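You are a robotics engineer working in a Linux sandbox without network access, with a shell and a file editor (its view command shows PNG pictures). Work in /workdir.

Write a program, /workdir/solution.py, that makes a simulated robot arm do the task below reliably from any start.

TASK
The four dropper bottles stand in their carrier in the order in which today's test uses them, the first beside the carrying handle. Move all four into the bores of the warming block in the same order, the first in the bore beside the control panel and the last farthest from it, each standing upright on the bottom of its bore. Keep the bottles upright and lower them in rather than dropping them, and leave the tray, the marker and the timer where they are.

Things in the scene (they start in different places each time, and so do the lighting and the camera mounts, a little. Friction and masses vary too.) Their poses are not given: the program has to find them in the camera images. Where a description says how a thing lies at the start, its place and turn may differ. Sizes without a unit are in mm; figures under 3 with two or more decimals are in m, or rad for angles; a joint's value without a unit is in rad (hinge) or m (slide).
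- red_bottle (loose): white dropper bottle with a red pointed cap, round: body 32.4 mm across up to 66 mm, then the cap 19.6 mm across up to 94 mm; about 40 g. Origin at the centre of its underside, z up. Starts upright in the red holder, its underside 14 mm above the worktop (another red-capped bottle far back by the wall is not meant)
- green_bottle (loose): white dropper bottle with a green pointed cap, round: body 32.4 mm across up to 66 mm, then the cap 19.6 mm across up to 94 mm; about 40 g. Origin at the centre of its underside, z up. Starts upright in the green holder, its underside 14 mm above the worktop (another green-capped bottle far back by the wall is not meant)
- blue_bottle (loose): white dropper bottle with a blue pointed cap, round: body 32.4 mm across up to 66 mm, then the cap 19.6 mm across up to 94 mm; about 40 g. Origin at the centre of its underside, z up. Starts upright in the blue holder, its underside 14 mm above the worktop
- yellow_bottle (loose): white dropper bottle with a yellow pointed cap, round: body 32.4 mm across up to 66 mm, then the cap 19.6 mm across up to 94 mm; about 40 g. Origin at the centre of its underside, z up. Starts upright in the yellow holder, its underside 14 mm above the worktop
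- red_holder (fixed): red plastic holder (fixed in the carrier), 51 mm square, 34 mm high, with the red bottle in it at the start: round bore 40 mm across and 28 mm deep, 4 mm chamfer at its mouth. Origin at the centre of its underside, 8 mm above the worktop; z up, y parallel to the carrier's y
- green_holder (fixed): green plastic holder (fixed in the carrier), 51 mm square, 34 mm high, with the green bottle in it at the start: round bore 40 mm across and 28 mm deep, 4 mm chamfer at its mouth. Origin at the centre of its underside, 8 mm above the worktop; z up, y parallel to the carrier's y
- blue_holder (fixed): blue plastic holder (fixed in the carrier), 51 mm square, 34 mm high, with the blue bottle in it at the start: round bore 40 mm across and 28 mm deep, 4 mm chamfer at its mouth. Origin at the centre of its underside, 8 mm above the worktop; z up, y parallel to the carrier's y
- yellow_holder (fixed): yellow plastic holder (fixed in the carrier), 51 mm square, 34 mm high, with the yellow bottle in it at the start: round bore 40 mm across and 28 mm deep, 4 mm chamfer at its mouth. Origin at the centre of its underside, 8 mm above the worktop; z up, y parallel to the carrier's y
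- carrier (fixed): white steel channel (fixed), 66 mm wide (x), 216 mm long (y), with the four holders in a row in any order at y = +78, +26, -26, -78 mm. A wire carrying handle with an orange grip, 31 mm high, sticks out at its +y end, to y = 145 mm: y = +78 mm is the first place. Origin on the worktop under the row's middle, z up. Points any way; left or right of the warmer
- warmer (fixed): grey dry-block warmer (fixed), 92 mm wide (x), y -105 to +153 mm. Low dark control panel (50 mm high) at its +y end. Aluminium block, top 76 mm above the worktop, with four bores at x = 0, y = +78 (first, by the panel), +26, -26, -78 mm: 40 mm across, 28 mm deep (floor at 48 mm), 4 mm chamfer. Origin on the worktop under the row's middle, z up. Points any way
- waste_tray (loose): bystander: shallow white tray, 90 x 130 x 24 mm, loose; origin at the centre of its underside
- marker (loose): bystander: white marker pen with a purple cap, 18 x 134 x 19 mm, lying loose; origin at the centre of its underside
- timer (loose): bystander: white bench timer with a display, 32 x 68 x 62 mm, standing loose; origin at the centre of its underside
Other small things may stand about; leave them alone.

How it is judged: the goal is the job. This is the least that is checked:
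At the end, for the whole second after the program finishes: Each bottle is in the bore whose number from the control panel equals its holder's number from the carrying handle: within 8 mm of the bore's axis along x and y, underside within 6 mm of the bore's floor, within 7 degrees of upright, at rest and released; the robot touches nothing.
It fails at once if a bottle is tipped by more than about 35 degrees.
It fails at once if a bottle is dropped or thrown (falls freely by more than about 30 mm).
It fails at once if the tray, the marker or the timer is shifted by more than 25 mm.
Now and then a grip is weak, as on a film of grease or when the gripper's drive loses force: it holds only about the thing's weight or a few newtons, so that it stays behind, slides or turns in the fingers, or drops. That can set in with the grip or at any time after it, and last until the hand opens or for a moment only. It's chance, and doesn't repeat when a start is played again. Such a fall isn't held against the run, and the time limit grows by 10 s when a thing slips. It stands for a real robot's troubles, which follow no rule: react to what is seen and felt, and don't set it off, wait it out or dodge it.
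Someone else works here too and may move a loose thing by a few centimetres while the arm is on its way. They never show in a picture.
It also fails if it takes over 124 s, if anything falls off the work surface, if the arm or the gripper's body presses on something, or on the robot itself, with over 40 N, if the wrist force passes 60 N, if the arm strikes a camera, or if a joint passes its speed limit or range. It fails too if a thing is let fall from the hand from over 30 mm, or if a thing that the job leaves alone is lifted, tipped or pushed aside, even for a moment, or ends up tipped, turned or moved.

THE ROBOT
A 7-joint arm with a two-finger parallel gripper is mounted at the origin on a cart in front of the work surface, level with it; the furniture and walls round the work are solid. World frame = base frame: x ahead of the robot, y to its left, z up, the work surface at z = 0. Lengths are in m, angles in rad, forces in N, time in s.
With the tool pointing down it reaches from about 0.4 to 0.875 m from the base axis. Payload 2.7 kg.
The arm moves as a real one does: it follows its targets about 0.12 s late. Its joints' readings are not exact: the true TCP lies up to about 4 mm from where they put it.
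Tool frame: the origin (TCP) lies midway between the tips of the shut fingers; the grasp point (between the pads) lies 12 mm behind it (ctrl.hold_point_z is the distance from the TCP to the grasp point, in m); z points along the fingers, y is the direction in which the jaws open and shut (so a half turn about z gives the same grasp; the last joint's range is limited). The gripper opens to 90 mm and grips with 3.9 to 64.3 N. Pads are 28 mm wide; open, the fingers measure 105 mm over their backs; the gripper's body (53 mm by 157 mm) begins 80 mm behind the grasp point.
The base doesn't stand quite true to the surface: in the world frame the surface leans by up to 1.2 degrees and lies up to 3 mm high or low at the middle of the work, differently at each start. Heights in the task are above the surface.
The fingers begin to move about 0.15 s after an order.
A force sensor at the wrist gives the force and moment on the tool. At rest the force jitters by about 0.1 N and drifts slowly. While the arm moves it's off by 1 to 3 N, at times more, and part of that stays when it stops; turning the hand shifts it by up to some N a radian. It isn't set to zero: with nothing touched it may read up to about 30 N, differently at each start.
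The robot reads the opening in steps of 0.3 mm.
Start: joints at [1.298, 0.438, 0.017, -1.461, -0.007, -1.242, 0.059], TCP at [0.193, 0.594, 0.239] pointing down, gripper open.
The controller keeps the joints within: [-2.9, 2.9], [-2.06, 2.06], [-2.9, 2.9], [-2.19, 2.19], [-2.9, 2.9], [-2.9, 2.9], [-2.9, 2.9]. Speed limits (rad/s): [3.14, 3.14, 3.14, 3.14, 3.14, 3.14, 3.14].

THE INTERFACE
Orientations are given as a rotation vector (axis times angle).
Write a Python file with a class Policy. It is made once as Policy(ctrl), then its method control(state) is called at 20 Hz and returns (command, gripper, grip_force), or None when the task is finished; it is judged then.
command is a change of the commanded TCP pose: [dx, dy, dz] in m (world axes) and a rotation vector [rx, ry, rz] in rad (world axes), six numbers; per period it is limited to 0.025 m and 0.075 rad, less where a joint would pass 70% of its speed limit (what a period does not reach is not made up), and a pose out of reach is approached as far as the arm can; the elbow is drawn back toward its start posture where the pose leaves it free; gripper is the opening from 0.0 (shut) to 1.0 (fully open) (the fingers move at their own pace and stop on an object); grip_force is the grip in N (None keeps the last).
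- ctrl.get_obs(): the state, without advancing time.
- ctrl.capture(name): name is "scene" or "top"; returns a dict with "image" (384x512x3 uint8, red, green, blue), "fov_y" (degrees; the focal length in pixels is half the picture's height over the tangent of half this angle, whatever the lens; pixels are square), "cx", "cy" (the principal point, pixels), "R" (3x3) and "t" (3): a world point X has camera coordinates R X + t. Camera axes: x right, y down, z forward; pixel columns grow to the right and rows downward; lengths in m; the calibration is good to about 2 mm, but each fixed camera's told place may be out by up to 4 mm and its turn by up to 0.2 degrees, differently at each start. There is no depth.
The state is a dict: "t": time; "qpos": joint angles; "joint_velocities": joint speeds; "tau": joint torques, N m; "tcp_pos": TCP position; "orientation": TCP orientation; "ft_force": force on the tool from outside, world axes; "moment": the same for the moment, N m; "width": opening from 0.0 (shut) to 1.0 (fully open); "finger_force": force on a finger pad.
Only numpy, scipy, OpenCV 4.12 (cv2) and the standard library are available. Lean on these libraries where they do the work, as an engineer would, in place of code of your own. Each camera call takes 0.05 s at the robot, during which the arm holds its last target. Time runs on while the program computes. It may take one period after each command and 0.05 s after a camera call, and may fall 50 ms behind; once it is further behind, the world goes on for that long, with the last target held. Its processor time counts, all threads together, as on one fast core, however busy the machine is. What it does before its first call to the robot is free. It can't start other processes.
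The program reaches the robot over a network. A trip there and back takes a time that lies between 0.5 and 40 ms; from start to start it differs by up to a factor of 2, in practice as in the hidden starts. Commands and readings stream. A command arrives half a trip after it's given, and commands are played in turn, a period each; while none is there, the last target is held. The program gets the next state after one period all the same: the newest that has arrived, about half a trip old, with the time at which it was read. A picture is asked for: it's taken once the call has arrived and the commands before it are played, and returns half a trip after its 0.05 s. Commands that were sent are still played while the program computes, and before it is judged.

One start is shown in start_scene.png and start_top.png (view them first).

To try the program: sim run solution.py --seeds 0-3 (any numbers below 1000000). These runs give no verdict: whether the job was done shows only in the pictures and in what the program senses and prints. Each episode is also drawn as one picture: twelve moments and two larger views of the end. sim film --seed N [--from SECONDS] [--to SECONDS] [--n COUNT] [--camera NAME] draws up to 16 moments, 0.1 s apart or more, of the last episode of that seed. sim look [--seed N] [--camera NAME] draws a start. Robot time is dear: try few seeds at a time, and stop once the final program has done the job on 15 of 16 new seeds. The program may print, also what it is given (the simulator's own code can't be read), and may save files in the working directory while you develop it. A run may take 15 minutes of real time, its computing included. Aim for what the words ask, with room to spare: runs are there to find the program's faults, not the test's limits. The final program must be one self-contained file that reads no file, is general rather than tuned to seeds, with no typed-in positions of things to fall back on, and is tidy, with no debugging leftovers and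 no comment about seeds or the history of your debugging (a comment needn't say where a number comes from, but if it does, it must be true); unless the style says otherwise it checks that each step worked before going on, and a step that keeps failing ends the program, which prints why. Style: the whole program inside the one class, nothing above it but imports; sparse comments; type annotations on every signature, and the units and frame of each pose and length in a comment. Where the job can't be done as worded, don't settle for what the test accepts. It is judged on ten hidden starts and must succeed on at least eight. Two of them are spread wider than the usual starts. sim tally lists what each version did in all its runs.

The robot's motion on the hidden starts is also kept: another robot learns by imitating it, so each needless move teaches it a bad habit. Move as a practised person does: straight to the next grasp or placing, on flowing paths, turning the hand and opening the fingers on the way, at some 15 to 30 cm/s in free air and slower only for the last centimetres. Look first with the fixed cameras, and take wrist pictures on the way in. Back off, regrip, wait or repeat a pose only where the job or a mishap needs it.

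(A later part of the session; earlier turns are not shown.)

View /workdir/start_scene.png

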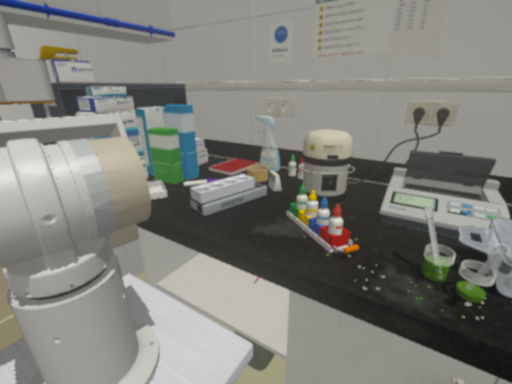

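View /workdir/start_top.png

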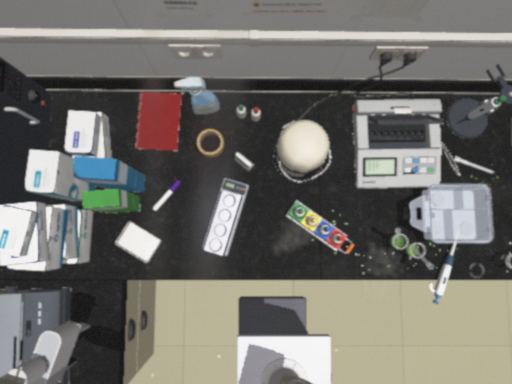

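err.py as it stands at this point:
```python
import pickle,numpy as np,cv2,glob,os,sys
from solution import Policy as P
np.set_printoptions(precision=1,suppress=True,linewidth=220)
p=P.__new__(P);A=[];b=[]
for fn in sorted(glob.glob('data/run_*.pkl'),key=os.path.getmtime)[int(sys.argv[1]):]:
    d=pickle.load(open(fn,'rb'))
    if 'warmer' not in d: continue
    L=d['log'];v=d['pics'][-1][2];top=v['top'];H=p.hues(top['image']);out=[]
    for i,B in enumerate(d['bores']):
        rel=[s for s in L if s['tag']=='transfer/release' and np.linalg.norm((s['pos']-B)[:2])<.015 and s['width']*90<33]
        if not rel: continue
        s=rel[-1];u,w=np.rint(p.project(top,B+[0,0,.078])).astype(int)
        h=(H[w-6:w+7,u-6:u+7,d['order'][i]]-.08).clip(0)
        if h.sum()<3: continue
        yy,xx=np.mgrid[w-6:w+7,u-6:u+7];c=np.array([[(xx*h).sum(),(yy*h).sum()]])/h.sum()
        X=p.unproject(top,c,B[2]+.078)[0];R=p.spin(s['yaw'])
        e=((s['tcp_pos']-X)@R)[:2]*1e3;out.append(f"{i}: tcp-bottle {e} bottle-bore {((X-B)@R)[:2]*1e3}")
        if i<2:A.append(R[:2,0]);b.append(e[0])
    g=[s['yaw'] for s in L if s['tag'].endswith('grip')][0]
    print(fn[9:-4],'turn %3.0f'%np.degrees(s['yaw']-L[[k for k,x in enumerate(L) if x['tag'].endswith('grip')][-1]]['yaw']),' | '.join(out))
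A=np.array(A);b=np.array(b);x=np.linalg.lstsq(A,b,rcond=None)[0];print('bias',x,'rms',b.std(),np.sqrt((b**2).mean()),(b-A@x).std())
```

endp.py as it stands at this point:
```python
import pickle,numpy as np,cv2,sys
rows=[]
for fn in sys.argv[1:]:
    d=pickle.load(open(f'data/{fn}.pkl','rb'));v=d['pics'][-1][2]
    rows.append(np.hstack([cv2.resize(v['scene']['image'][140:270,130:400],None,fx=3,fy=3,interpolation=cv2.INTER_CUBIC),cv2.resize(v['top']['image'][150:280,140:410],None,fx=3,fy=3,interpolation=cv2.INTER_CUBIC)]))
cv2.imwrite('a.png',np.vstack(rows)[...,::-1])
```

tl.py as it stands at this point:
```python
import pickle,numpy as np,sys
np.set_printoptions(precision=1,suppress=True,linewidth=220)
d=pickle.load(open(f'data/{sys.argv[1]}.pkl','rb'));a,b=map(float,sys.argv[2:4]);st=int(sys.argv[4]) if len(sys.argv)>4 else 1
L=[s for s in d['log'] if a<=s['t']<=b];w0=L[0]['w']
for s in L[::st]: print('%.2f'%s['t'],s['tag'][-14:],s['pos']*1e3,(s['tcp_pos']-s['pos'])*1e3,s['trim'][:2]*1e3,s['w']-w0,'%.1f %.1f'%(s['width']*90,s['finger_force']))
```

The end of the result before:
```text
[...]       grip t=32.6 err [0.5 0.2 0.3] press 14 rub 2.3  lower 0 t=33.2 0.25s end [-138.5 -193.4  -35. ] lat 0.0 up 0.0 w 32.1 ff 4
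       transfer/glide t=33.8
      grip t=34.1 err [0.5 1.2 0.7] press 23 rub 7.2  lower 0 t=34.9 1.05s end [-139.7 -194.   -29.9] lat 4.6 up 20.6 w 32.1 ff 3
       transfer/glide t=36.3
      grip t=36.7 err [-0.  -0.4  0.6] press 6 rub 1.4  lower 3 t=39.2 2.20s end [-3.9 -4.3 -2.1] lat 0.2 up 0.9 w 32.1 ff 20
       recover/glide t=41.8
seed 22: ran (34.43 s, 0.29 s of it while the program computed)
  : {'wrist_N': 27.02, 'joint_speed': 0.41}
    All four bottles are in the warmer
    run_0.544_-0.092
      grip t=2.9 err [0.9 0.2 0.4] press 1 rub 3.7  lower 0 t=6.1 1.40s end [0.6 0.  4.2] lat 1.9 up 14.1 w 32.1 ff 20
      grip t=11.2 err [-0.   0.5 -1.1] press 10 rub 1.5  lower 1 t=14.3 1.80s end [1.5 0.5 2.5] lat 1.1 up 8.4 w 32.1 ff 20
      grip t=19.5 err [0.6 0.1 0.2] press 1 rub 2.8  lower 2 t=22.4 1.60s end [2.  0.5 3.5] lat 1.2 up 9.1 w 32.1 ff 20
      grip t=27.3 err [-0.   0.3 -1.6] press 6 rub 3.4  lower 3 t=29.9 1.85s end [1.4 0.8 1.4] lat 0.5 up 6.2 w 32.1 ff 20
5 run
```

```bash
cd /workdir; python3 err.py -6; python3 endp.py run_0.437_-0.060 run_0.416_-0.151 run_0.529_0.212 run_0.544_-0.092;python3 tl.py run_0.529_0.212 5.5 6.4;  python3 tl.py run_0.529_0.212 8.3 10.8;python3 tl.py run_0.529_0.212 16.8 20.5; python3 tl.py run_0.529_0.212 34.3 36.4
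```

View /workdir/a.png

```text
0.437_-0.060 turn -63 0: tcp-bottle [-1.6  1.3] bottle-bore [ 1.8 -1.3] | 2: tcp-bottle [-1.9  4.2] bottle-bore [ 0.7 -3. ]
0.500_-0.081 turn   3 1: tcp-bottle [-1.8  2.8] bottle-bore [ 2.  -1.2] | 2: tcp-bottle [-1.8  0.2] bottle-bore [ 1.8 -0.8]
0.416_-0.151 turn   2 0: tcp-bottle [-4.4 -3.8] bottle-bore [3.8 2.2]
0.546_-0.217 turn  -3 2: tcp-bottle [ 1.  -2.9] bottle-bore [-0.9  3.1] | 3: tcp-bottle [ 1.2 -2.2] bottle-bore [-1.   2.4]
0.529_0.212 turn  -2 0: tcp-bottle [8.1 1.9] bottle-bore [-4.4 -1.4] | 1: tcp-bottle [7.9 2.8] bottle-bore [-2.8  0.1]
0.544_-0.092 turn  61 0: tcp-bottle [1.  4.7] bottle-bore [ 0.1 -4.6]
bias [-0.2 -5.9] rms 4.842757030298604 5.085047533797875 3.9768162600351094
5.50 transfer/grip [ 526.2 -172.6   52.3] [-0.1  0.2 -0.4] [0. 0.] [0. 0. 0.] 61.7 0.0
5.55 transfer/grip [ 526.2 -172.6   52.7] [-0.4  0.3 -1.6] [0. 0.] [0.  0.  0.3] 58.0 0.0
5.60 transfer/grip [ 526.2 -172.6   53.1] [-0.7  0.3 -2.8] [0. 0.] [-0.  -0.   0.1] 52.8 0.0
5.65 transfer/grip [ 526.2 -172.6   53.1] [-1.   0.4 -3.3] [0. 0.] [0.  0.  0.1] 47.0 0.0
5.70 transfer/grip [ 526.2 -172.6   53.1] [-1.1  0.5 -3.1] [0. 0.] [ 0. -0. -0.] 41.2 0.0
5.75 transfer/grip [ 526.2 -172.6   53.1] [-1.   0.5 -2.4] [0. 0.] [-0.  -0.1 -0.2] 35.1 0.1
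5.80 transfer/carry [ 526.2 -172.6   53.3] [-1.   0.2 -1.7] [0. 0.] [-0.6 -0.8 -0.3] 32.1 19.9
5.85 transfer/carry [ 526.2 -172.6   54. ] [-1.   0.3 -1.8] [0. 0.] [-0.8 -0.5 -0.6] 32.1 19.9
5.90 transfer/carry [ 526.2 -172.6   55.7] [-0.9  0.2 -3. ] [0. 0.] [-1.4 -0.8 -1. ] 32.1 19.9
5.95 transfer/carry [ 526.2 -172.6   58.9] [-0.9  0.1 -5.9] [0. 0.] [-1.4 -0.9 -0.3] 32.1 19.9
6.00 transfer/carry [ 526.2 -172.6   63.9] [ -0.8   0.1 -10.3] [0. 0.] [-1.9 -1.  -0.8] 32.1 19.9
6.05 transfer/carry [ 526.2 -172.6   70.6] [ -0.5  -0.2 -16. ] [0. 0.] [-2.9 -1.6 -1.7] 32.1 19.9
6.10 transfer/carry [ 526.2 -172.6   78.9] [ -0.1  -0.9 -22.3] [0. 0.] [-2.6 -1.9 -0.6] 32.1 19.9
6.15 transfer/carry [ 526.2 -172.6   88.2] [ -0.5  -0.4 -28.4] [0. 0.] [-0.  -0.1 -0.3] 32.1 19.9
6.20 transfer/carry [ 526.2 -172.6   98. ] [ -2.    0.9 -33.7] [0. 0.] [-0.1  0.1 -1.4] 32.1 19.9
6.25 transfer/carry [ 526.2 -172.6  108. ] [ -3.    1.6 -37.2] [0. 0.] [-0.2  0.1 -1.2] 32.1 19.9
6.30 transfer/carry [ 526.2 -172.4  117.9] [ -2.7   1.5 -38.6] [0. 0.] [-0.   0.  -1.4] 32.1 19.9
6.35 transfer/carry [ 526.3 -171.7  127.9] [ -2.2   0.6 -39. ] [0. 0.] [ 0.  -0.1 -0.7] 32.1 19.9
6.40 transfer/carry [ 526.6 -169.9  137.9] [ -2.   -1.4 -39. ] [0. 0.] [ 0.1 -0.  -1.3] 32.1 19.9
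8.30 r/insert/lower [578.8 152.6 117.1] [0.3 0.5 8.8] [-0.6  0. ] [0. 0. 0.] 32.1 19.9
8.35 r/insert/lower [578.8 152.6 115.5] [-0.   0.9  7.8] [-0.6 -0.1] [-0.  -0.   0.2] 32.1 19.9
8.40 r/insert/lower [578.8 152.6 113.9] [-0.3  1.4  7.4] [-0.5 -0.2] [-0.  -0.   0.6] 32.1 19.9
8.45 r/insert/lower [578.8 152.6 112.3] [-0.4  1.9  7.4] [-0.5 -0.4] [-0.   0.   0.4] 32.1 19.9
8.50 r/insert/lower [578.8 152.6 110.7] [-0.5  2.4  7.4] [-0.4 -0.7] [-0. -0.  1.] 32.1 19.9
8.55 r/insert/lower [578.8 152.6 109.1] [-0.6  2.6  7.5] [-0.4 -0.9] [0.  0.1 0.9] 32.1 19.9
8.60 r/insert/lower [578.8 152.6 107.5] [-0.6  2.4  7.4] [-0.3 -1.2] [-0.   0.1  0.4] 32.1 19.9
8.65 r/insert/lower [578.8 152.6 105.9] [-0.5  1.9  7.4] [-0.3 -1.4] [ 0.   0.  -0.3] 32.1 19.9
8.70 r/insert/lower [578.8 152.6 104.3] [-0.4  1.3  7.3] [-0.2 -1.5] [-0.   0.  -0.1] 32.1 19.9
8.75 r/insert/lower [578.8 152.6 102.7] [-0.3  0.6  7.2] [-0.2 -1.6] [-0.  -0.  -0.5] 32.1 19.9
8.80 r/insert/lower [578.8 152.6 101.1] [-0.2  0.1  7.2] [-0.2 -1.6] [ 0.  -0.   0.2] 32.1 19.9
8.85 r/insert/lower [578.8 152.6  99.5] [-0.1 -0.4  7.1] [-0.2 -1.5] [-0.2 -0.2  0.8] 32.1 19.9
8.90 r/insert/lower [578.6 152.4 105.2] [-0.1 -1.1  0. ] [-0.2 -1.5] [-2.  -2.1  5.7] 32.1 19.9
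8.95 r/insert/lower [578.3 152.2 104.5] [ 0.4 -1.9  0. ] [-0.2 -1.5] [-4.3 -2.2 14.8] 32.1 19.9
9.00 r/insert/lower [578.1 152.2 104.1] [ 0.6 -2.1  0. ] [-0.2 -1.5] [-4.2 -1.3 14.8] 32.1 19.9
9.05 r/insert/lower [577.8 151.9 103.9] [ 0.8 -1.8 -0.2] [-0.2 -1.5] [-1.5 -1.5 -0.5] 32.1 20.0
9.10 r/insert/lower [577.5 151.6 103.4] [ 0.5 -1.4  0. ] [-0.2 -1.5] [-1.4 -1.6  1.3] 32.1 20.0
9.15 r/insert/lower [577.5 151.6 102.6] [ 0.1 -1.2  0.5] [-0.2 -1.5] [-0.6 -1.1  1.6] 32.1 19.9
9.20 r/insert/lower [577.5 151.5 101.6] [ 0.  -1.1  1.1] [-0.2 -1.5] [-0.4 -1.1  1. ] 32.1 19.9
9.25 r/insert/lower [577.5 151.5 100.4] [-0.1 -1.2  2. ] [-0.2 -1.5] [-0.1 -0.9  1. ] 32.1 19.9
9.30 r/insert/lower [577.5 151.5  98.8] [-0.1 -1.2  3.2] [-0.2 -1.5] [-0.1 -0.8  0.9] 32.1 19.9
9.35 r/insert/lower [577.5 151.5  97.2] [-0.1 -1.2  4.4] [-0.2 -1.5] [-0.1 -0.8  0.8] 32.1 19.9
9.40 r/insert/lower [577.5 151.5  95.6] [-0.1 -1.2  5.6] [-0.2 -1.5] [-0.3 -0.9  0.8] 32.1 19.9
9.45 r/insert/lower [577.4 151.4  94. ] [ 0.  -1.1  6.7] [-0.2 -1.5] [-0.7 -1.1  0.8] 32.1 19.9
9.50 r/insert/lower [577.3 151.3  92.7] [ 0.1 -1.   7.4] [-0.2 -1.5] [-1.1 -1.3  1.6] 32.1 20.0
9.55 r/insert/lower [577.1 151.   91.7] [ 0.4 -0.9  7.5] [-0.2 -1.5] [-1.5 -1.4  1.5] 32.1 20.0
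9.60 r/insert/lower [576.8 150.8  91. ] [ 0.6 -0.7  6.9] [-0.2 -1.5] [-1.5 -1.4  0.8] 32.1 20.0
9.65 r/insert/lower [576.6 150.6  90.4] [ 0.8 -0.5  5.9] [-0.2 -1.5] [-1.4 -1.2  0.8] 32.1 20.0
9.70 r/insert/lower [576.5 150.5  89.8] [ 0.8 -0.4  5. ] [-0.2 -1.5] [-1.  -1.   0.5] 32.1 20.0
9.75 r/insert/lower [576.5 150.5  89.2] [ 0.8 -0.4  4.3] [-0.2 -1.5] [-0.6 -0.8  0.4] 32.1 19.9
9.80 r/insert/lower [576.5 150.5  88.6] [ 0.8 -0.4  4. ] [-0.2 -1.5] [-0.2 -0.5  0.2] 32.1 19.9
9.85 r/insert/lower [576.5 150.5  88. ] [ 0.7 -0.4  3.8] [-0.2 -1.5] [-0.1 -0.2 -0.1] 32.1 19.9
9.90 r/insert/lower [576.5 150.5  87.4] [ 0.6 -0.5  3.7] [-0.2 -1.5] [-0.  -0.  -0.1] 32.1 19.9
9.95 r/insert/lower [576.5 150.5  86.8] [ 0.5 -0.5  3.6] [-0.2 -1.5] [-0.  -0.1  0.3] 32.1 19.9
10.00 r/insert/lower [576.5 150.5  86.2] [ 0.4 -0.6  3.5] [-0.2 -1.5] [-0.  -0.   0.2] 32.1 19.9
10.05 r/insert/lower [576.5 150.5  85.6] [ 0.4 -0.7  3.4] [-0.2 -1.5] [-0.   0.   0.6] 32.1 19.9
10.10 r/insert/lower [576.5 150.5  85. ] [ 0.3 -0.8  3.4] [-0.2 -1.5] [ 0. -0.  1.] 32.1 19.9
10.15 r/insert/lower [576.5 150.5  84.4] [ 0.2 -0.9  3.3] [-0.2 -1.5] [-0.  -0.   0.6] 32.1 19.9
10.20 r/insert/lower [576.5 150.5  83.8] [ 0.2 -0.9  3.3] [-0.2 -1.5] [ 0.  -0.1  0.6] 32.1 19.9
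10.25 r/insert/lower [576.5 150.5  83.2] [ 0.2 -1.   3.2] [-0.2 -1.5] [-0.  -0.1  0.6] 32.1 19.9
10.30 r/insert/lower [576.5 150.5  83.2] [ 0.1 -1.   2.6] [-0.2 -1.5] [-0.  -0.1  0.1] 32.1 19.9
10.35 r/insert/lower [576.5 150.5  83.2] [ 0.1 -1.1  2. ] [-0.2 -1.5] [-0.  -0.1  0.6] 32.1 19.9
10.40 r/insert/lower [576.5 150.5  83.2] [ 0.1 -1.1  1.4] [-0.2 -1.5] [ 0.  -0.   0.6] 32.1 19.9
10.45 ansfer/release [576.5 150.5  83.7] [ 0.  -1.1  0.5] [-0.2 -1.5] [-0.  -0.   0.2] 32.1 19.9
10.50 ansfer/release [576.5 150.5  84.2] [-0.  -1.1 -0.2] [-0.2 -1.5] [-0.  -0.   0.3] 32.1 19.9
10.55 ansfer/release [576.5 150.5  84.7] [ 0.  -1.1 -0.7] [-0.2 -1.5] [-0.1  0.   0.6] 32.1 19.9
10.60 ansfer/release [576.5 150.5  84.7] [ 0.  -1.1 -0.7] [-0.2 -1.5] [-0.  -0.   0.4] 32.1 19.9
10.65 ansfer/release [576.5 150.5  84.7] [ 0.1 -1.1 -0.8] [-0.2 -1.5] [-0.  -0.   0.8] 32.7 1.1
10.70 ansfer/release [576.5 150.5  84.7] [ 0.1 -1.2 -0.8] [-0.2 -1.5] [-0.  -0.   1.1] 36.3 0.0
10.75 ecover/release [576.5 150.5  85.2] [ 0.2 -1.2 -1.3] [-0.2 -1.5] [0.  0.  0.9] 41.5 0.0
10.80 recover/glide [576.5 150.5  85.9] [ 0.2 -1.1 -2. ] [-0.2 -1.5] [-0.   0.   1.2] 47.0 0.0
16.83 r/insert/lower [545.4 191.7 125.5] [ 0.9  4.3 21.2] [-0. -0.] [0. 0. 0.] 32.1 19.8
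16.88 r/insert/lower [545.4 191.7 122.9] [ 0.8  3.4 17.7] [-0.1 -0.3] [-0.  -0.1  0.1] 32.1 19.8
16.93 r/insert/lower [545.4 191.7 121. ] [ 0.8  2.4 14.2] [-0.2 -0.6] [-0.  -0.1  0.1] 32.1 19.8
16.98 r/insert/lower [545.4 191.7 119.4] [ 0.7  1.5 11.3] [-0.2 -0.7] [-0.  -0.1 -0.1] 32.1 19.8
17.03 r/insert/lower [545.4 191.7 117.8] [0.5 0.9 9.2] [-0.3 -0.8] [ 0.  -0.1  0.2] 32.1 19.8
17.08 r/insert/lower [545.4 191.7 116.2] [0.5 0.3 8. ] [-0.3 -0.8] [-0.  -0.1  0.4] 32.1 19.8
17.13 r/insert/lower [545.4 191.7 114.6] [ 0.5 -0.2  7.5] [-0.4 -0.8] [ 0.  -0.   0.3] 32.1 19.8
17.18 r/insert/lower [545.4 191.7 113. ] [ 0.5 -0.5  7.5] [-0.4 -0.8] [ 0.  -0.1  0.7] 32.1 19.8
17.23 r/insert/lower [545.4 191.7 111.4] [ 0.6 -0.8  7.5] [-0.5 -0.7] [ 0.  -0.1  0.8] 32.1 19.8
17.28 r/insert/lower [545.4 191.7 109.8] [ 0.6 -1.   7.6] [-0.5 -0.6] [-0.  -0.1 -0.1] 32.1 19.8
17.33 r/insert/lower [545.4 191.7 108.2] [ 0.5 -0.8  7.5] [-0.6 -0.5] [ 0.  -0.1 -0.4] 32.1 19.8
17.38 r/insert/lower [545.4 191.7 106.6] [ 0.3 -0.6  7.4] [-0.6 -0.4] [-0.  -0.1 -0.7] 32.1 19.8
17.43 r/insert/lower [545.4 191.7 105. ] [ 0.1 -0.5  7.4] [-0.6 -0.4] [-0.  -0.1 -0.5] 32.1 19.8
17.48 r/insert/lower [545.4 191.7 103.4] [-0.1 -0.3  7.3] [-0.6 -0.4] [-0.  -0.1 -0. ] 32.1 19.8
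17.53 r/insert/lower [545.4 191.6 101.8] [-0.2 -0.3  7.2] [-0.6 -0.4] [-0.4 -1.3  2.4] 32.1 19.9
17.58 r/insert/lower [545.1 191.2 107.7] [-0.2 -0.6  0. ] [-0.6 -0.4] [-2.  -3.4  6.3] 32.4 19.9
17.63 r/insert/lower [544.8 190.9 107. ] [ 0.4 -1.1  0. ] [-0.6 -0.4] [-4.2 -4.1 18.6] 32.1 19.9
17.68 r/insert/lower [544.7 190.8 106.8] [ 0.7 -1.6  0. ] [-0.6 -0.4] [-3.9 -2.4 18. ] 32.1 19.9
17.73 r/insert/lower [544.7 190.8 106.9] [ 0.7 -1.6  0. ] [-0.6 -0.4] [-2.4 -2.2 17.6] 32.1 19.9
17.78 r/insert/glide [544.7 190.8 107.1] [ 0.7 -1.6 -0.2] [-0.6 -0.4] [-1.7 -1.9 16.8] 32.1 19.9
17.83 r/insert/glide [544.7 190.8 107.8] [ 0.6 -1.6 -1. ] [-0.6 -0.4] [-1.1 -1.7 15.2] 32.1 19.9
17.88 r/insert/glide [544.7 190.8 109.4] [ 0.5 -1.6 -2.5] [-0.6 -0.4] [-0.9 -1.7 14.1] 32.1 19.9
17.93 r/insert/glide [544.7 190.8 111.3] [ 0.5 -1.5 -4.5] [-0.6 -0.4] [-0.4 -1.5 12.8] 32.1 19.9
17.98 r/insert/glide [544.7 190.8 112.9] [ 0.4 -1.5 -6. ] [-0.6 -0.4] [ 0.  -1.4 11.9] 32.1 19.9
18.03 r/insert/glide [544.7 190.8 113.7] [ 0.4 -1.5 -6.8] [-0.6 -0.4] [ 0.4 -1.2 11.7] 32.1 19.9
18.08 r/insert/glide [544.7 190.8 113.9] [ 0.2 -1.5 -7. ] [-0.6 -0.4] [ 1.2 -0.8  7.4] 32.1 19.9
18.13 r/insert/pause [544.7 190.8 113.9] [-0.8 -1.5 -7. ] [-0.6 -0.4] [ 0.1 -0.8 -0.2] 32.1 19.9
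18.18 r/insert/pause [544.7 190.8 113.9] [-2.3 -1.4 -7. ] [-0.6 -0.4] [ 0.  -0.5 -0.5] 32.1 19.9
18.23 r/insert/pause [544.7 190.8 113.9] [-3.2 -1.4 -6.5] [-0.6 -0.4] [-0.  -0.3  0.2] 32.1 19.9
18.28 nsert/sidestep [544.5 190.1 113.9] [-3.4 -0.4 -5.8] [-0.6 -0.4] [-0.1 -0.1 -0.3] 32.1 19.9
18.33 nsert/sidestep [544.2 189.3 113.9] [-2.8  0.6 -4.7] [-0.6 -0.4] [-0.  -0.  -0.5] 32.1 19.9
18.38 nsert/sidestep [543.9 188.6 113.9] [-1.9  1.6 -3.5] [-0.6 -0.4] [ 0.  -0.  -0.2] 32.1 19.9
18.43 nsert/sidestep [543.7 187.8 113.9] [-1.1  2.4 -2.4] [-0.6 -0.4] [ 0.1  0.1 -0.4] 32.1 19.9
18.48 nsert/sidestep [543.4 187.  113.9] [-0.5  2.8 -1.5] [-0.6 -0.4] [-0.  -0.1 -0.1] 32.1 19.9
18.53 nsert/sidestep [543.2 186.3 113.9] [-0.   3.1 -0.6] [-0.6 -0.4] [ 0.  -0.1 -0.2] 32.1 19.9
18.58 nsert/sidestep [543.2 186.3 113.9] [0.2 2.8 0.2] [-0.6 -0.4] [-0.  -0.1 -0.1] 32.1 19.9
18.63 nsert/sidestep [543.2 186.3 113.9] [0.4 2.4 0.8] [-0.6 -0.4] [-0.  -0.1  0.5] 32.1 19.9
18.68 nsert/sidestep [543.2 186.3 113.9] [0.6 2.  1.4] [-0.6 -0.4] [-0.  -0.1  0.3] 32.1 19.9
18.73 r/insert/lower [543.2 186.3 112.4] [0.8 1.7 3.3] [-0.7 -0.5] [-0.  -0.1  0.2] 32.1 19.9
18.78 r/insert/lower [543.2 186.3 110.8] [0.8 1.4 5.1] [-0.8 -0.6] [ 0.  -0.1  0.2] 32.1 19.9
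18.83 r/insert/lower [543.2 186.3 109.2] [0.9 1.2 6.7] [-0.9 -0.7] [-0.  -0.1 -0.2] 32.1 19.9
18.88 r/insert/lower [543.2 186.3 107.6] [0.9 0.9 8.3] [-0.9 -0.8] [ 0. -0. -0.] 32.1 19.9
18.93 r/insert/lower [543.2 186.3 106. ] [0.8 0.6 9.8] [-1.  -0.9] [-0.1 -0.1 -0.2] 32.1 19.9
18.98 r/insert/lower [543.2 186.3 104.4] [ 0.8  0.3 10.8] [-1.1 -0.9] [ 0.1 -0.1 -0.1] 32.1 19.9
19.03 r/insert/lower [543.2 186.3 102.8] [ 0.9  0.  11.5] [-1.2 -0.9] [-0.  -0.1  0.4] 32.1 19.9
19.08 r/insert/lower [543.2 186.3 101.2] [ 0.8 -0.3 11.8] [-1.3 -0.9] [-0.  -0.2  0.1] 32.1 19.9
19.13 r/insert/lower [543.2 186.3  99.6] [ 0.6 -0.6 11.5] [-1.3 -0.8] [-0.  -0.1  0.1] 32.1 19.9
19.18 r/insert/lower [543.2 186.3  98. ] [ 0.3 -1.  10.8] [-1.4 -0.7] [ 0.  -0.2  0.3] 32.1 19.9
19.23 r/insert/lower [543.2 186.3  96.4] [ 0.  -1.1 10. ] [-1.4 -0.6] [ 0.  -0.1  0.1] 32.1 19.9
19.28 r/insert/lower [543.2 186.3  94.8] [-0.3 -1.   9.2] [-1.3 -0.5] [ 0.  -0.1 -0.3] 32.1 19.9
19.33 r/insert/lower [543.2 186.3  93.3] [-0.6 -0.8  8.4] [-1.3 -0.4] [-0.1 -0.1  0.7] 32.1 19.9
19.38 r/insert/lower [543.2 186.3  92.3] [-0.8 -0.6  7.4] [-1.2 -0.4] [ 0.  -0.   0.9] 32.1 19.9
19.43 r/insert/lower [543.2 186.3  91.5] [-0.9 -0.4  6.3] [-1.1 -0.3] [-0. -0. -0.] 32.1 19.9
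19.48 r/insert/lower [543.2 186.3  90.8] [-1.  -0.3  5.1] [-1.  -0.3] [-0.  -0.1  0.2] 32.1 19.9
19.53 r/insert/lower [543.2 186.3  90.2] [-1.  -0.1  4.1] [-0.9 -0.3] [-0.  -0.  -0.1] 32.1 19.9
19.58 r/insert/lower [543.2 186.3  89.6] [-1.  -0.1  3.5] [-0.8 -0.3] [ 0.  -0.  -0.3] 32.1 19.9
19.63 r/insert/lower [543.2 186.3  89. ] [-1.   0.   3.2] [-0.7 -0.3] [ 0.  -0.   0.3] 32.1 19.9
19.68 r/insert/lower [543.2 186.3  88.4] [-0.8  0.1  3.1] [-0.6 -0.3] [ 0.  -0.  -0.1] 32.1 19.9
19.73 r/insert/lower [543.2 186.3  87.8] [-0.7  0.1  3.2] [-0.5 -0.3] [ 0.  -0.1  0.2] 32.1 19.9
19.78 r/insert/lower [543.2 186.3  87.2] [-0.5  0.1  3.2] [-0.5 -0.3] [-0.  -0.   0.3] 32.1 19.9
19.83 r/insert/lower [543.2 186.3  86.6] [-0.4  0.1  3.2] [-0.4 -0.3] [ 0.  -0.   0.1] 32.1 19.9
19.88 r/insert/lower [543.2 186.3  86. ] [-0.3  0.1  3.2] [-0.4 -0.3] [-0.  -0.  -0.2] 32.1 19.9
19.93 r/insert/lower [543.2 186.3  85.4] [-0.3  0.1  3.2] [-0.4 -0.3] [ 0.  -0.1 -0.5] 32.1 19.9
19.98 r/insert/lower [543.2 186.3  84.8] [-0.2  0.1  3.2] [-0.4 -0.4] [-0.  -0.1  0. ] 32.1 19.9
20.03 r/insert/lower [543.2 186.3  84.2] [-0.2  0.1  3.2] [-0.3 -0.4] [-0.  -0.   0.1] 32.1 19.9
20.08 r/insert/lower [543.2 186.3  83.6] [-0.2  0.1  3.2] [-0.3 -0.4] [ 0.  -0.  -0.4] 32.1 19.9
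20.13 r/insert/lower [543.2 186.3  83. ] [-0.2  0.   3.2] [-0.3 -0.4] [ 0.  -0.1 -0.1] 32.1 19.9
20.18 r/insert/lower [543.2 186.3  83. ] [-0.1  0.   2.6] [-0.3 -0.4] [ 0.  -0.   0.3] 32.1 19.9
20.23 r/insert/lower [543.2 186.3  83. ] [-0.1  0.   2. ] [-0.3 -0.4] [ 0.  -0.1 -0.1] 32.1 19.9
20.28 r/insert/lower [543.2 186.3  83. ] [-0.1  0.   1.4] [-0.3 -0.4] [ 0.1 -0.1  0.1] 32.1 19.9
20.33 ansfer/release [543.2 186.3  83.5] [-0.2 -0.   0.5] [-0.2 -0.4] [ 0.  -0.1 -0.5] 32.1 19.9
20.38 ansfer/release [543.2 186.3  84. ] [-0.2 -0.  -0.2] [-0.2 -0.4] [ 0.  -0.  -0.3] 32.1 19.9
20.43 ansfer/release [543.2 186.3  84.5] [-0.2 -0.  -0.7] [-0.2 -0.4] [ 0.  -0.1 -0.3] 32.1 19.9
20.48 ansfer/release [543.2 186.3  84.5] [-0.2 -0.1 -0.7] [-0.2 -0.4] [ 0.  -0.1 -0.3] 32.1 19.9
34.32 transfer/grip [442.8 -40.8  53.4] [2.4 1.5 1.7] [0.1 0. ] [0. 0. 0.] 58.0 0.0
34.37 transfer/grip [442.8 -40.8  53.8] [1.9 1.5 1. ] [0.1 0. ] [-0.  -0.   0.2] 52.8 0.0
34.42 transfer/grip [442.8 -40.8  53.8] [1.5 1.5 0.8] [0.1 0. ] [-0.1 -0.1 -0.2] 47.0 0.0
34.47 transfer/grip [442.8 -40.8  53.8] [1.3 1.5 0.8] [0.1 0. ] [-0.  -0.1  0.3] 40.9 0.0
34.52 transfer/grip [442.8 -40.8  53.8] [0.5 1.2 0.7] [0.1 0. ] [-9.8 -7.7 11.2] 35.1 6.6
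34.57 transfer/carry [440.4 -42.6  54. ] [1.3 2.7 0.3] [0.1 0. ] [-7.3 -8.  24.1] 32.1 20.1
34.62 transfer/carry [440.4 -42.6  54.6] [ 1.3  2.7 -0.3] [0.1 0. ] [-7.8 -7.4 23.6] 32.1 20.1
34.67 transfer/carry [440.4 -42.6  56.3] [ 1.3  2.7 -2. ] [0.1 0. ] [-7.6 -7.2 22.3] 32.1 20.1
34.72 transfer/carry [440.4 -42.6  59.5] [ 1.2  2.6 -5.1] [0. 0.] [-2.2 -2.8 10.5] 32.1 20.0
34.77 transfer/carry [440.4 -42.6  64.4] [ 1.   2.6 -9.9] [0. 0.] [-0.3 -1.1  2.8] 32.1 19.9
34.82 transfer/carry [440.4 -42.6  71. ] [  0.9   2.6 -16.2] [0. 0.] [-0.3 -0.8  0.2] 32.1 19.9
34.87 transfer/carry [440.4 -42.6  79.1] [  0.9   2.7 -22.9] [0. 0.] [-0.6 -2.1 -0.8] 32.1 19.9
34.92 transfer/lower [442.8 -40.8  77.6] [ -3.    1.4 -18.8] [0. 0.] [ 0.1 -0.1  0.3] 32.1 14.9
34.97 transfer/lower [442.8 -40.8  76. ] [ -5.5   1.9 -12.9] [0. 0.] [-0.2  0.2  0.2] 32.4 3.4
35.02 transfer/lower [442.8 -40.8  74.4] [-6.1  1.5 -5.1] [0. 0.] [-0.4 -0.1  1.8] 32.4 2.5
35.07 transfer/lower [442.8 -40.8  72.8] [-3.8  1.1  1.6] [0. 0.] [-0.1 -0.2  0.6] 32.1 20.0
35.12 transfer/lower [442.1 -41.1  71.2] [-1.3  1.2  5.1] [0. 0.] [-3.5 -2.   0.3] 32.1 20.0
35.17 transfer/lower [441.5 -41.4  69.6] [-0.6  1.2  6.9] [0. 0.] [-2.8 -1.2  0.5] 32.1 20.0
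35.22 transfer/lower [441.  -41.5  68. ] [-0.1  1.3  8.5] [0. 0.] [-2.5 -1.   0.9] 32.1 20.0
35.27 transfer/lower [440.3 -41.9  66.4] [0.8 1.4 9.6] [0. 0.] [-4.1 -2.2  2. ] 32.1 20.0
35.32 transfer/lower [439.7 -42.2  64.8] [ 1.9  1.2 10.2] [0. 0.] [-6.3 -3.5  2.2] 32.1 20.0
35.37 transfer/lower [439.1 -42.5  63.2] [ 2.9  0.9 10.5] [0. 0.] [-6.9 -3.3  2.7] 32.1 20.0
35.42 transfer/lower [438.4 -42.7  61.6] [ 3.5  0.9 10.5] [0. 0.] [-6.1 -2.1  1.6] 32.1 20.0
35.47 transfer/lower [437.7 -42.8  60. ] [ 4.2  0.8 10.6] [0. 0.] [-5.  -0.7  1.9] 32.1 20.0
35.52 transfer/lower [437.  -42.7  58.4] [ 4.8  0.6 10.6] [0. 0.] [-4.3  0.3  2.1] 32.1 20.0
35.57 transfer/lower [436.3 -42.7  57.1] [ 5.4  0.6 10.2] [0. 0.] [-3.7  0.1  1.6] 32.1 20.0
35.62 transfer/lower [435.9 -42.6  56.1] [5.5 0.7 9.1] [0. 0.] [-2.3  0.1  1.1] 32.1 20.0
35.67 transfer/lower [435.9 -42.6  55.4] [5.2 0.8 7.9] [0. 0.] [-0.6  0.1  0.3] 32.1 20.0
35.72 transfer/lower [435.9 -42.6  54.8] [4.7 0.9 6.6] [0. 0.] [ 0.  -0.   0.3] 32.1 20.0
35.77 transfer/lower [435.9 -42.6  54.2] [3.7 1.  5.5] [0. 0.] [-0.  -0.1 -0.3] 32.1 20.0
35.82 transfer/lower [435.9 -42.6  58.7] [3.1 0.9 0. ] [0. 0.] [ 0.2 -1.5 13.7] 32.1 20.0
35.87 transfer/lower [435.9 -42.6  58.5] [3.5 0.7 0. ] [0. 0.] [-1.7 -2.5 21.1] 32.1 20.0
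35.92 transfer/lower [435.9 -42.6  58.4] [3.6 0.6 0. ] [0. 0.] [-1.4 -1.4 18.7] 32.1 20.0
35.97 transfer/lower [435.9 -42.6  58.4] [3.6 0.6 0. ] [0. 0.] [-1.4 -1.5 18.8] 32.1 20.0
36.02 ansfer/release [435.9 -42.6  58.9] [ 3.6  0.6 -0.5] [0. 0.] [-1.4 -1.4 18.5] 32.1 20.0
36.07 ansfer/release [435.9 -42.6  59.4] [ 3.6  0.6 -1. ] [0. 0.] [-1.4 -1.4 18.6] 32.1 20.0
36.12 ansfer/release [435.9 -42.6  59.9] [ 3.6  0.6 -1.5] [0. 0.] [-0.5 -1.  18.4] 32.1 20.0
36.17 ansfer/release [435.9 -42.6  59.9] [ 3.5  0.7 -1.5] [0. 0.] [ 0.3 -0.7 18.4] 32.1 20.0
36.22 ansfer/release [435.9 -42.6  59.9] [ 3.3  0.7 -1.6] [0. 0.] [ 1.2 -0.2  2.5] 32.7 0.3
36.27 ansfer/release [435.9 -42.6  59.9] [ 2.4  0.8 -1.7] [0. 0.] [ 0.2 -0.   1.9] 36.3 0.0
36.32 transfer/glide [436.1 -42.6  59.7] [ 1.6  0.8 -1.5] [0. 0.] [0.1 0.1 1.6] 41.5 0.0
36.37 transfer/glide [436.8 -42.4  58.9] [ 0.3  0.7 -0.7] [0. 0.] [0. 0. 1.] 47.0 0.0
```

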